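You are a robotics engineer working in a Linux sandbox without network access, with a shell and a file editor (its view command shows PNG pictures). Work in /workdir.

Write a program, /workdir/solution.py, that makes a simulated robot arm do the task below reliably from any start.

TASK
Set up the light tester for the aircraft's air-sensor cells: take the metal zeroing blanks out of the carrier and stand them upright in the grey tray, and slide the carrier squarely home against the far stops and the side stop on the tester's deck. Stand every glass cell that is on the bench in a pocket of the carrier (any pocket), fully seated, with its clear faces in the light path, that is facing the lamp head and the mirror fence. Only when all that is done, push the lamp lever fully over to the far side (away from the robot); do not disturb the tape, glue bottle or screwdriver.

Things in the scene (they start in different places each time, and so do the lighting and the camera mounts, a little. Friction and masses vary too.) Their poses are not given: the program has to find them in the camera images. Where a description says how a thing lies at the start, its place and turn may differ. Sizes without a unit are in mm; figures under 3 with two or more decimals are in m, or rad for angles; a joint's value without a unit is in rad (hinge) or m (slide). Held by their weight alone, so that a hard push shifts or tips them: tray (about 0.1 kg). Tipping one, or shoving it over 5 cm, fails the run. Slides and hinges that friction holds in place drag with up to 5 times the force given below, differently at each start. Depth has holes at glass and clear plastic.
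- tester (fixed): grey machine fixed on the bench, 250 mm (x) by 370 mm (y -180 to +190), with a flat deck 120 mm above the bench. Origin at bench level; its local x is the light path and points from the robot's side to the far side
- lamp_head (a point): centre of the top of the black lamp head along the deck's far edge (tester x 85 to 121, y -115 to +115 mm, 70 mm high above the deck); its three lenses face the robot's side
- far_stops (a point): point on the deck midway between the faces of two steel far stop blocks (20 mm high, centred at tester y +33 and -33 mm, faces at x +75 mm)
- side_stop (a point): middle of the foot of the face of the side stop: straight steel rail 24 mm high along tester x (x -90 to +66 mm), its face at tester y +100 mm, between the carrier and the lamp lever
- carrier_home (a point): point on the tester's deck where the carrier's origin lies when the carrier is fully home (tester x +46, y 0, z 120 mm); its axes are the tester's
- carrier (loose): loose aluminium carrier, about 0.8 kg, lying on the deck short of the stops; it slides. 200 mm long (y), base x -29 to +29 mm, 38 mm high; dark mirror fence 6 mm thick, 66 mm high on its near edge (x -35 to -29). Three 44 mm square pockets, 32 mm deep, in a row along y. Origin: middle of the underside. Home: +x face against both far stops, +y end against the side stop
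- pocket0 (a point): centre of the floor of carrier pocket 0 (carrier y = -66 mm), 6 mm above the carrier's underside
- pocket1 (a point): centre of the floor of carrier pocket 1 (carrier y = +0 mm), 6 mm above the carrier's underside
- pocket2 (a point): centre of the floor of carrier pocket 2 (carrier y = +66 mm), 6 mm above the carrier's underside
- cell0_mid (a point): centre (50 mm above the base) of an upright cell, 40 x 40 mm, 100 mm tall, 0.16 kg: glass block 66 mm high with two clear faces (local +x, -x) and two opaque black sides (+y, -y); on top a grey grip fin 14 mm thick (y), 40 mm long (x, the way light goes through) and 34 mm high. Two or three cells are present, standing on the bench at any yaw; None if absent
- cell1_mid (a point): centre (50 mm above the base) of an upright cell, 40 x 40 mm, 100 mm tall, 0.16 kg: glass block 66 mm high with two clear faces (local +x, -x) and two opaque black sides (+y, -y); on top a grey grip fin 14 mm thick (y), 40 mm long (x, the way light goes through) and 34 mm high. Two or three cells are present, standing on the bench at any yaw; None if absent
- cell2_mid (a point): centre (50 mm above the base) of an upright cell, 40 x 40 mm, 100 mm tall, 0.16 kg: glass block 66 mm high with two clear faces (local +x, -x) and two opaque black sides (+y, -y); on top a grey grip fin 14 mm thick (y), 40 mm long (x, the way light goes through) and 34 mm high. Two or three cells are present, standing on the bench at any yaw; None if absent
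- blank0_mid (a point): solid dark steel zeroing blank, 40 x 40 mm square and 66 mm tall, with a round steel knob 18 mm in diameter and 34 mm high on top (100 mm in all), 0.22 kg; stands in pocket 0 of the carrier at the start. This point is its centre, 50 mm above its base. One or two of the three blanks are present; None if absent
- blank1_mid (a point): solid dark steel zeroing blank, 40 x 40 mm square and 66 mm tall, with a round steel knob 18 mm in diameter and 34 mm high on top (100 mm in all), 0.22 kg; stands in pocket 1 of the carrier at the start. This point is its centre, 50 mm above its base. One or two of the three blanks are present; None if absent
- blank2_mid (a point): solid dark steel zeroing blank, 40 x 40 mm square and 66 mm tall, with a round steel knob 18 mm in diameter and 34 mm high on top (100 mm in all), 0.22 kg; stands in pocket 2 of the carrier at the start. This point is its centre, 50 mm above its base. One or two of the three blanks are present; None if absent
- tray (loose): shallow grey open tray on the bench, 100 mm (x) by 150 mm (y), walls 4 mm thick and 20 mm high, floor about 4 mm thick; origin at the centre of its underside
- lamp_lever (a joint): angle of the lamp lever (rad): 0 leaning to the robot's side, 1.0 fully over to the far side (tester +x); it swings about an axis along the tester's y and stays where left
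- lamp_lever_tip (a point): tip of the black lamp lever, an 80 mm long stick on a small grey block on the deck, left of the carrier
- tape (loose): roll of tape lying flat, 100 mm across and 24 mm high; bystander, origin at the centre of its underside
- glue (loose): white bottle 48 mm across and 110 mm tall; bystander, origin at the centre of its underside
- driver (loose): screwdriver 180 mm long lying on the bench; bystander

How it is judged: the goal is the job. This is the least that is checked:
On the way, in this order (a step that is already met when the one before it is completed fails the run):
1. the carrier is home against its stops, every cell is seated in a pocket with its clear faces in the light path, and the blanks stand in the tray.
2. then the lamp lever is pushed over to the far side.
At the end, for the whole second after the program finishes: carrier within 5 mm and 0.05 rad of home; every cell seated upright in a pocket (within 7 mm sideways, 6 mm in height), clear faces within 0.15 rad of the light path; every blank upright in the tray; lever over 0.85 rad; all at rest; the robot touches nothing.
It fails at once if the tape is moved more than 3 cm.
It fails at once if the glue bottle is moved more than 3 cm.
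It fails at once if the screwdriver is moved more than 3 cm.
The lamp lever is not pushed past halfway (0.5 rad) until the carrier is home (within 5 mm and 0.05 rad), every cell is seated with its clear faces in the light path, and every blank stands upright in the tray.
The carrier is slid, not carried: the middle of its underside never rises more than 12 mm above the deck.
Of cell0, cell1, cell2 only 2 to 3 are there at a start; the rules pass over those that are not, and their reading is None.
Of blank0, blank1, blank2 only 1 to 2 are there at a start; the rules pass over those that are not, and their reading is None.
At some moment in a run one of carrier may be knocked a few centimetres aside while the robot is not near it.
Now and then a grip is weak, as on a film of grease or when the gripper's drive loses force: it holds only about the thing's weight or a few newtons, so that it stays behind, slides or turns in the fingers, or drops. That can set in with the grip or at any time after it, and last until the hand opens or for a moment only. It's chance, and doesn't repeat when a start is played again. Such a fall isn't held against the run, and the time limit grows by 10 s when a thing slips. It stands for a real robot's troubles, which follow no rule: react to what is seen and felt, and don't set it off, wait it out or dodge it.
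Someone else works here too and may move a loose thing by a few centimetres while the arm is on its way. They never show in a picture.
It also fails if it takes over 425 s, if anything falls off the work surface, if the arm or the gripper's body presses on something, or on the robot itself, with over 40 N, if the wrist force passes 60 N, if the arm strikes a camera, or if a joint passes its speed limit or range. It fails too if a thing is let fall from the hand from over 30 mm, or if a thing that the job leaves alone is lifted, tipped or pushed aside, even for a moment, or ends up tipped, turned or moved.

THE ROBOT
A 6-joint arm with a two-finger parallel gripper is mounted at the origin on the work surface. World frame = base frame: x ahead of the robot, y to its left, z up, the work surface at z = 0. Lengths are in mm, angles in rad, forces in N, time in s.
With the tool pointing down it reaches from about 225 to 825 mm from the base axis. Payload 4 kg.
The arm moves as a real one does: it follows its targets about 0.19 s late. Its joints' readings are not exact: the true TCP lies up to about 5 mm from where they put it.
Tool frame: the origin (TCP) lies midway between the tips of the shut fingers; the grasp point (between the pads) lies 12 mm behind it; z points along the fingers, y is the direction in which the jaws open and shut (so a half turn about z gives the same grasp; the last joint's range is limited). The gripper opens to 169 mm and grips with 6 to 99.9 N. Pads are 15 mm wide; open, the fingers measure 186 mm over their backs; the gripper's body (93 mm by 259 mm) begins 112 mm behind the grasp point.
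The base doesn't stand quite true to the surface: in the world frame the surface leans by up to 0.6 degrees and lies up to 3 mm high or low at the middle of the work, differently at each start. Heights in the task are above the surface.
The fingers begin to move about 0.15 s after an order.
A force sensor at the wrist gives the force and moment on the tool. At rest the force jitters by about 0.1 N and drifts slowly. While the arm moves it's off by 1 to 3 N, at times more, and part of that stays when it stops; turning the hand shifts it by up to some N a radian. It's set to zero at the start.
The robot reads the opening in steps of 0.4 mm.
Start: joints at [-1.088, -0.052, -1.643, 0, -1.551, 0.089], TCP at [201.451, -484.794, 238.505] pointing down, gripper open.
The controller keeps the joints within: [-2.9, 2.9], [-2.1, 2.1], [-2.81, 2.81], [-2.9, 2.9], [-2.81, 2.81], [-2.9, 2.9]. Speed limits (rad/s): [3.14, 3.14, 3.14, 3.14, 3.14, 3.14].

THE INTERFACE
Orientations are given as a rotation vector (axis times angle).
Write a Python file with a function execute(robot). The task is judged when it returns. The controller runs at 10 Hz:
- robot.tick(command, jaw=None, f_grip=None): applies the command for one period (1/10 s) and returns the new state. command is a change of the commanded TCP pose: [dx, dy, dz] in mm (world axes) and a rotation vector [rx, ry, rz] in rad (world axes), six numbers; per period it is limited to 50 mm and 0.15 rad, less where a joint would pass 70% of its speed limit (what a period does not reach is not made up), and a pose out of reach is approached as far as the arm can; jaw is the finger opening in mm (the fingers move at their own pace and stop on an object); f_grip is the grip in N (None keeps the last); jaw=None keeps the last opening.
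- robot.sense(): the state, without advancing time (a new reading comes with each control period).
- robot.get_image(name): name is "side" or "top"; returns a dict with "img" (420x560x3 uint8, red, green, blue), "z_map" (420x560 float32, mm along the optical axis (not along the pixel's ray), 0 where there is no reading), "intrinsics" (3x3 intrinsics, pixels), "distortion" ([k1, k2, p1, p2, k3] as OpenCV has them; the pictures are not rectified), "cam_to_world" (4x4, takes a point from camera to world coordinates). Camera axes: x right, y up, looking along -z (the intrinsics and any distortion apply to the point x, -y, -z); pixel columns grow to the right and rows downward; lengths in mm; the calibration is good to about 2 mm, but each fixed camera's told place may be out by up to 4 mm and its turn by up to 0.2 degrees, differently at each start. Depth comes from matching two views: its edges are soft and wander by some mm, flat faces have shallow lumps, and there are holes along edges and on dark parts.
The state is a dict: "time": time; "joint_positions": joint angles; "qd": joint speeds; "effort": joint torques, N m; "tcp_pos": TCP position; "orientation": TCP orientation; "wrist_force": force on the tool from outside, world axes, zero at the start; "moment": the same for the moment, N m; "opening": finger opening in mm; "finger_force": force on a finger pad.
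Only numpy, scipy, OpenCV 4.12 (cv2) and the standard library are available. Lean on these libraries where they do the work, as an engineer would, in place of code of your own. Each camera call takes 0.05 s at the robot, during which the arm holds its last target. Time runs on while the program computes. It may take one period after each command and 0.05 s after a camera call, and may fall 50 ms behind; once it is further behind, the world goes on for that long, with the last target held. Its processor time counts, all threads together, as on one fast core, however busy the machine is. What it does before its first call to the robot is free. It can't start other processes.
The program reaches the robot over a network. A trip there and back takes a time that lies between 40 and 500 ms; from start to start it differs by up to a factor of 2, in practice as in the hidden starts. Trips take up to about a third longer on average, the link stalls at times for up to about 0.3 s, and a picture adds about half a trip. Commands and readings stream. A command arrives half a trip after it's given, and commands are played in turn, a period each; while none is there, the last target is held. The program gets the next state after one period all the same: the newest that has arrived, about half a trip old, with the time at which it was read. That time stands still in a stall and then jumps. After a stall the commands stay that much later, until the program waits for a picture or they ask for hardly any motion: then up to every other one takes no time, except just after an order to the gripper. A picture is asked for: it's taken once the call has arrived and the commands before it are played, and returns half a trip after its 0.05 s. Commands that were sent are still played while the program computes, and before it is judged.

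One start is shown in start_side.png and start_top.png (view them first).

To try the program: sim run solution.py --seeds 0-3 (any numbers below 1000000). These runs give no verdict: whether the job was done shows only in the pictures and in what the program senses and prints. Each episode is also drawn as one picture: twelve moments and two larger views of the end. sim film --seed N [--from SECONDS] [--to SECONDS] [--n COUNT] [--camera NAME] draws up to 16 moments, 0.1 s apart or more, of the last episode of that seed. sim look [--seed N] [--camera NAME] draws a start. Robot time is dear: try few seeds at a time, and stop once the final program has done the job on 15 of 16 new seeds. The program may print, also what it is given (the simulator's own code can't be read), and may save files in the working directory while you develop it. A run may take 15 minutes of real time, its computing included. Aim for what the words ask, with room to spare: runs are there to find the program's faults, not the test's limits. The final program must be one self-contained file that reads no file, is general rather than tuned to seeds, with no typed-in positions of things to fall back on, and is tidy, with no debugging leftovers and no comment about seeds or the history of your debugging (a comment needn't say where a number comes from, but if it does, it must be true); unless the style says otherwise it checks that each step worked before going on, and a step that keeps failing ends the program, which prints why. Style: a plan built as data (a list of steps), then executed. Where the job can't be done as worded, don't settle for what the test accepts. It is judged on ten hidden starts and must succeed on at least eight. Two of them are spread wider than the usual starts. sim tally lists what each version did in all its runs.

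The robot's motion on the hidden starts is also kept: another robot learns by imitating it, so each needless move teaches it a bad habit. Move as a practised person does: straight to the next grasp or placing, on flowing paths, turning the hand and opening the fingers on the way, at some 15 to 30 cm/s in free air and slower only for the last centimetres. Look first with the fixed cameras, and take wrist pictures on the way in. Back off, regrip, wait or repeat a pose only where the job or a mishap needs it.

View /workdir/start_side.png

View /workdir/start_top.png

```bash
cd /workdir; ls -la; sim --help; sim run --help; sim look --help; sim film --help; nproc; python3 -c "import cv2,scipy,numpy;print(cv2.__version__,scipy.__version__,numpy.__version__)"; pip list 2>/dev/null
```

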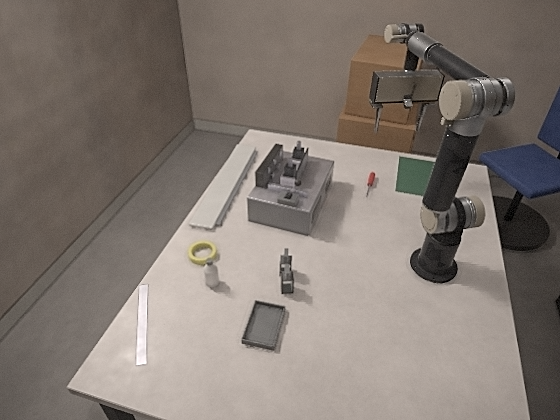

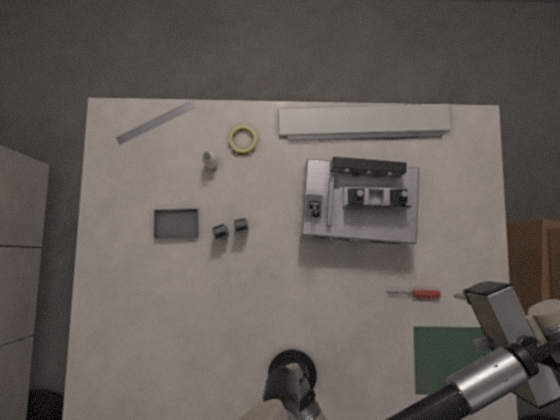

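```text
total 620
drwxr-xr-x  3 agent agent   4096 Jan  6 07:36 .
drwxr-xr-x 23 root  root    4096 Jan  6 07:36 ..
drwxr-xr-x  2 agent agent   4096 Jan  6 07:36 pics
-rw-r--r--  1 agent agent 321273 Jan  1  1970 start_side.png
-rw-r--r--  1 agent agent 294915 Jan  1  1970 start_top.png
usage: sim [-h] {run,look,film,tally} ...

positional arguments:
  {run,look,film,tally}

options:
  -h, --help            show this help message and exit
usage: sim run [-h] [--seeds SEEDS] [--film] program

positional arguments:
  program

options:
  -h, --help     show this help message and exit
  --seeds SEEDS
  --film
usage: sim look [-h] [--seed SEED] [--camera CAMERA]

options:
  -h, --help       show this help message and exit
  --seed SEED
  --camera CAMERA
usage: sim film [-h] [--seed SEED] [--from START] [--to STOP] [--n N]
                [--camera CAMERA]

options:
  -h, --help       show this help message and exit
  --seed SEED
  --from START
  --to STOP
  --n N
  --camera CAMERA
4
4.12.0 1.16.1 2.3.5
```

```bash
cd /workdir; mkdir -p data dev; cat > dev/grab.py <<'E'
import numpy as np, pickle, time, os
def execute(robot):
    s=robot.sense(); print(s)
    out={'s':s,'top':[],'side':[]}
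    for i in range(4):
        for n in('top','side'):
            out[n].append(robot.get_image(n))
    print(robot.sense()['time'])
    for n in('top','side'):
        print({k:v for k,v in out[n][0].items() if k not in('img','z_map')})
    k=len([f for f in os.listdir('/workdir/data') if f.startswith('g')])
    pickle.dump(out,open('/workdir/data/g%d_%d.pkl'%(k,int(abs(out['top'][0]['cam_to_world'][0,3])*1000)),'wb'))
E
time sim run dev/grab.py --seeds 0-0; ls data pics; sim tally
```

```text
seed 0: ran (4.46 s)
  peaks (forces smoothed over 0.04 s; joint_speed as a share of its limit): {'wrist_N': 0.02, 'joint_speed': 0.0}
  printed:
    {'time': 0.0, 'joint_positions': array([-1.08673626, -0.05252684, -1.64326671,  0.00351691, -1.55258962,
            0.08871289]), 'qd': array([ 5.19121446e-04, -4.00940407e-04, -3.61919574e-04, -4.07285668e-04,
           -1.17774099e-03, -8.71932569e-05]), 'effort': array([ 2.16565329e-01, -2.42686064e+01,  2.67235782e+01, -1.38396540e+00,
           -3.63211634e-03,  8.98290595e-02]), 'tcp_pos': array([ 203.05620582, -483.24649586,  238.30053153]), 'orientation': array([-2.61112801e+00,  1.73983003e+00, -2.47413933e-04]), 'wrist_force': array([0., 0., 0.]), 'moment': array([-4.37935637e-05, -6.16189432e-04,  3.72739396e-04]), 'finger_force': 0.0, 'opening': 169.18699999999998}
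    3.0417
    {'intrinsics': array([[389.06603794,   0.        , 279.16853481],
           [  0.        , 389.06603794, 206.81379963],
           [  0.        ,   0.        ,   1.        ]]), 'distortion': array([-0.00083096,  0.        ,  0.        ,  0.        ,  0.        ]), 'cam_to_world': array([[-5.90073847e-03,  9.89553512e-01, -1.44045232e-01,
             3.69736731e+02],
           [-9.99975595e-01, -6.37795069e-03, -2.85138932e-03,
             3.34544947e+01],
           [-3.74031570e-03,  1.44024891e-01,  9.89566997e-01,
             1.34619599e+03],
           [ 0.00000000e+00,  0.00000000e+00,  0.00000000e+00,
             1.00000000e+00]])}
    {'intrinsics': array([[412.76940034,   0.        , 277.90893066],
           [  0.        , 412.76940034, 212.90714755],
           [  0.        ,   0.        ,   1.        ]]), 'distortion': array([-0.03196847,  0.        ,  0.        ,  0.        ,  0.        ]), 'cam_to_world': array([[-9.61175204e-01,  1.86306793e-01, -2.03548536e-01,
             2.56982570e+02],
           [-2.75625214e-01, -6.13065110e-01,  7.40393079e-01,
             1.08835824e+03],
           [ 1.31517544e-02,  7.67750578e-01,  6.40613832e-01,
             1.05471348e+03],
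           [ 0.00000000e+00,  0.00000000e+00,  0.00000000e+00,
             1.00000000e+00]])}
1 run
data:
g0_369736.pkl

pics:
version 1, dev/grab.py: 1 runs, on seeds 0; peak wrist force 0 N, highest fall 0 mm, largest shift of a thing to be left alone 0 mm
The program as it stands hasn't run.

real	0m6.373s
user	0m0.034s
sys	0m0.004s
```

```bash
cd /workdir; sed -i 's/; print(s)$//; /for k,v in out/s/print(.*/pass/' dev/grab.py; sim run dev/grab.py --seeds 1-11 | grep -v -e peaks -e printed; ls data pics; sim look --seed 1; sim look --seed 1 --camera top
```

```text
seed 1: ran (5.63 s)
    4.1667
seed 2: ran (4.39 s)
    2.9833
seed 3: ran (4.15 s)
    2.75
seed 4: ran (5.17 s)
    3.725
seed 5: ran (4.2 s)
    2.8
seed 6: ran (4.02 s)
    2.625
seed 7: ran (4.26 s)
    2.85
seed 8: ran (6.0 s)
    4.525
seed 9: ran (3.97 s)
    2.575
seed 10: ran (5.63 s)
    4.175
seed 11: ran (4.03 s)
    2.6333
11 run
data:
g0_369736.pkl
g10_356146.pkl
g11_399453.pkl
g1_363825.pkl
g2_361739.pkl
g3_363184.pkl
g4_365794.pkl
g5_401132.pkl
g6_363637.pkl
g7_345447.pkl
g8_390165.pkl
g9_371745.pkl

pics:
picture: /workdir/pics/look_1.png
picture: /workdir/pics/look_2.png
```

```bash
cd /workdir; cat > dev/c.py <<'E'
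import pickle,glob,numpy as np,cv2
def load(k): return pickle.load(open(glob.glob('/workdir/data/g%d_*.pkl'%k)[0],'rb'))
E
cat > dev/v1.py <<'E'
from c import *
for n in('top','side'):
    ims=[np.mean([f['img'] for f in load(k)[n]],0).astype(np.uint8)[:,:,::-1] for k in range(12)]
    cv2.imwrite('/workdir/pics/all_%s.png'%n,np.vstack([np.hstack(ims[i:i+3]) for i in range(0,12,3)]))
E
cd dev; python3 v1.py
```

View /workdir/pics/all_top.png

View /workdir/pics/all_side.png

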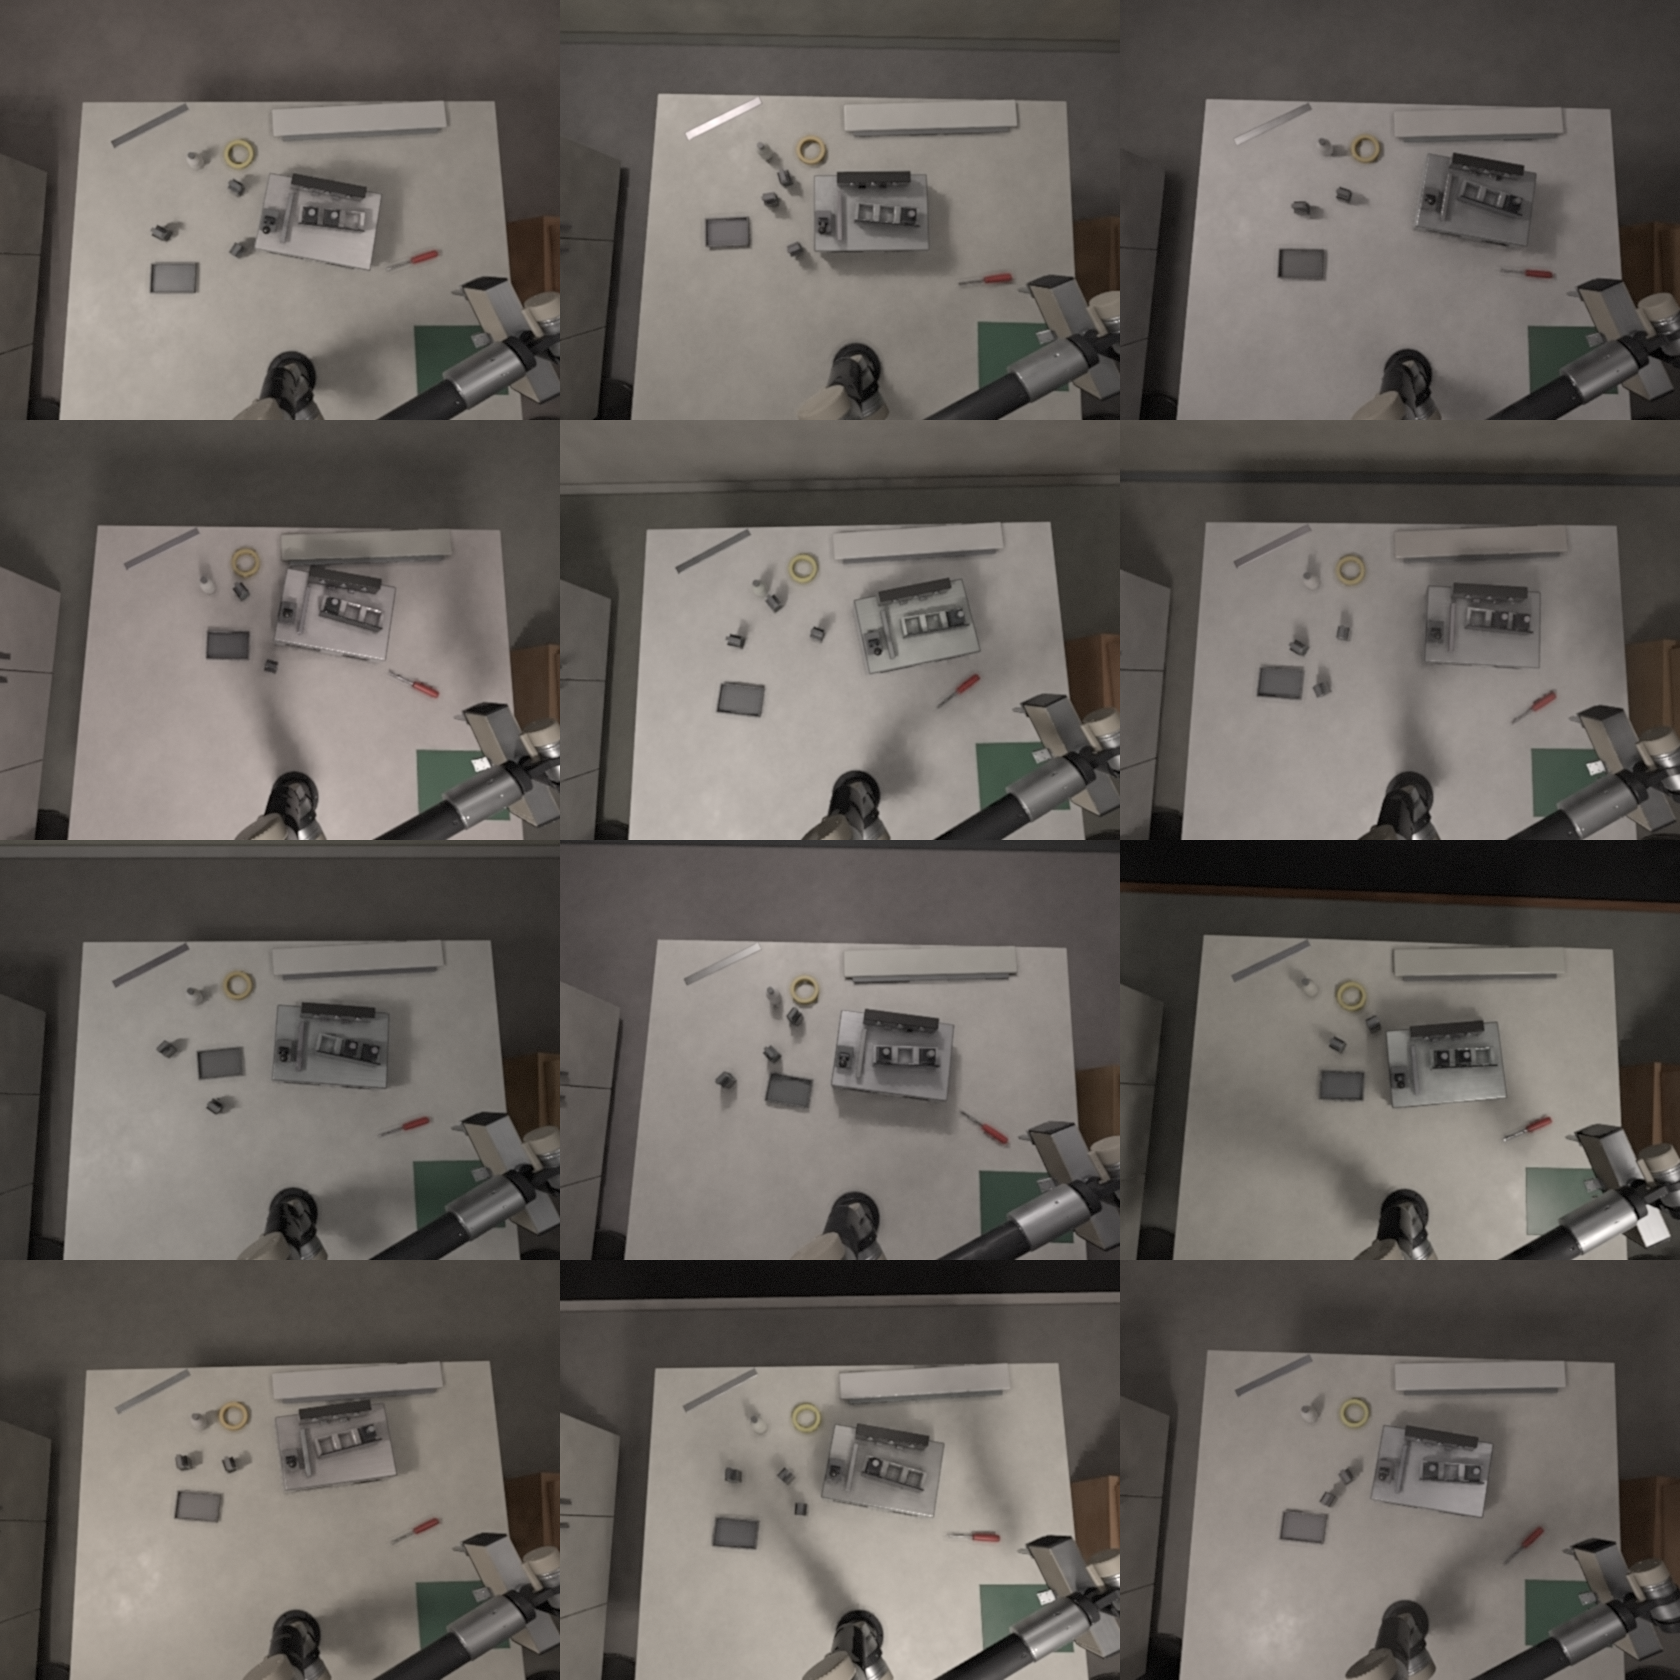

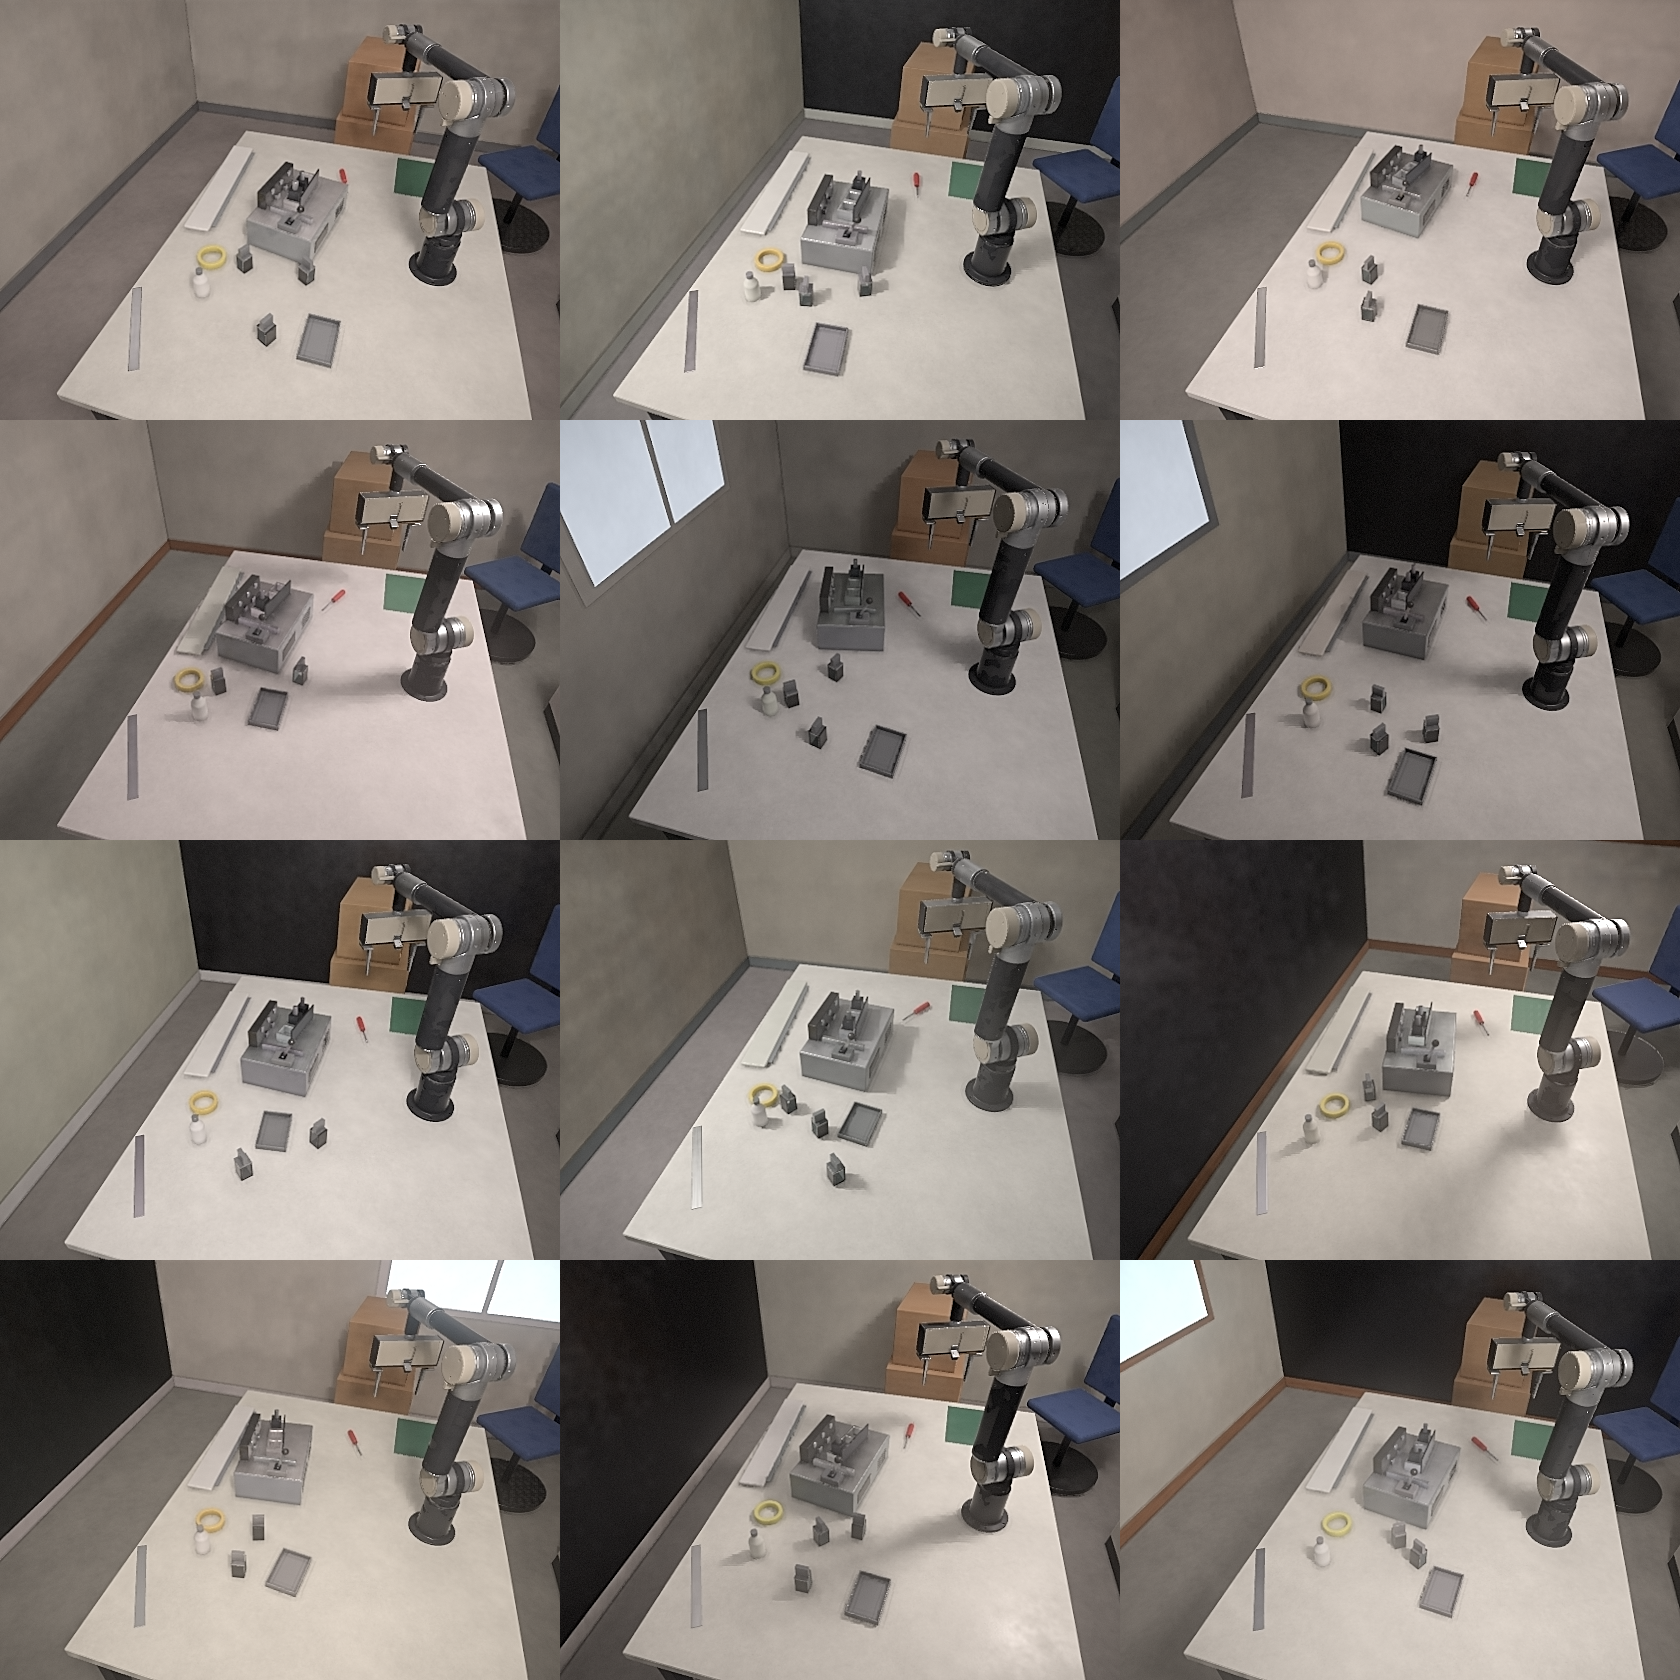

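```bash
cd /workdir/dev; cat >> c.py <<'E'
def rays(f):
    v,u=np.mgrid[0:420,0:560]
    n=cv2.undistortPoints(np.stack([u,v],-1).reshape(-1,1,2).astype(float),f['intrinsics'],f['distortion']).reshape(420,560,2)
    return np.dstack([n[...,0],-n[...,1],-np.ones((420,560))])@f['cam_to_world'][:3,:3].T
def cloud(f,z=None):
    z=f['z_map'] if z is None else z
    P=rays(f)*z[...,None]+f['cam_to_world'][:3,3]; P[z==0]=np.nan; return P
E
cat > v2.py <<'E'
from c import *
import sys
k=int(sys.argv[1]); d=load(k)
rows=[]
for n,(x0,y0,x1,y1) in(('top',(140,130,420,300)),('side',(170,140,380,370))):
    f=d[n][0]; P=cloud(f)
    h=P[...,2]; c=cv2.applyColorMap(np.clip(np.nan_to_num(h)*1.1+10,0,255).astype(np.uint8),cv2.COLORMAP_TURBO); c[np.isnan(h)]=0
    s=1400/(x1-x0) if n=='top' else 700/(x1-x0)
    a=[cv2.resize(i[y0:y1,x0:x1],None,fx=s,fy=s,interpolation=m) for i,m in((f['img'][:,:,::-1],cv2.INTER_CUBIC),(c,cv2.INTER_NEAREST))]
    cv2.imwrite('/workdir/pics/z_%s.png'%n,np.vstack(a) if n=='top' else np.hstack(a))
    Z=np.array([g['z_map'] for g in d[n]]); ok=(Z>0).all(0); print(n,'temporal sd',np.median(Z.std(0,ddof=1)[ok]), 'img sd',np.array([g['img'] for g in d[n]]).std(0,ddof=1).mean())
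    m=(abs(h)<15)&(P[...,0]>150)&(P[...,0]<800)&(abs(P[...,1])<600)
    Q=P[m]; A=np.c_[Q[:,:2]-[500,0],np.ones(len(Q))]; w=np.linalg.lstsq(A,Q[:,2],rcond=None)[0]; print(w,(Q[:,2]-A@w).std())
E
python3 v2.py 0
```

View /workdir/pics/z_top.png

View /workdir/pics/z_side.png

View /workdir/pics/look_1.png

```text
top temporal sd 3.3629153 img sd 1.9598329496425342
[-2.94502883e-04  7.06054061e-03  4.78112094e+00] 3.3278498875981724
side temporal sd 5.0972633 img sd 1.8739734772442518
[-1.48885336e-03  5.05403855e-03 -1.80193781e+00] 3.75880467270801
```

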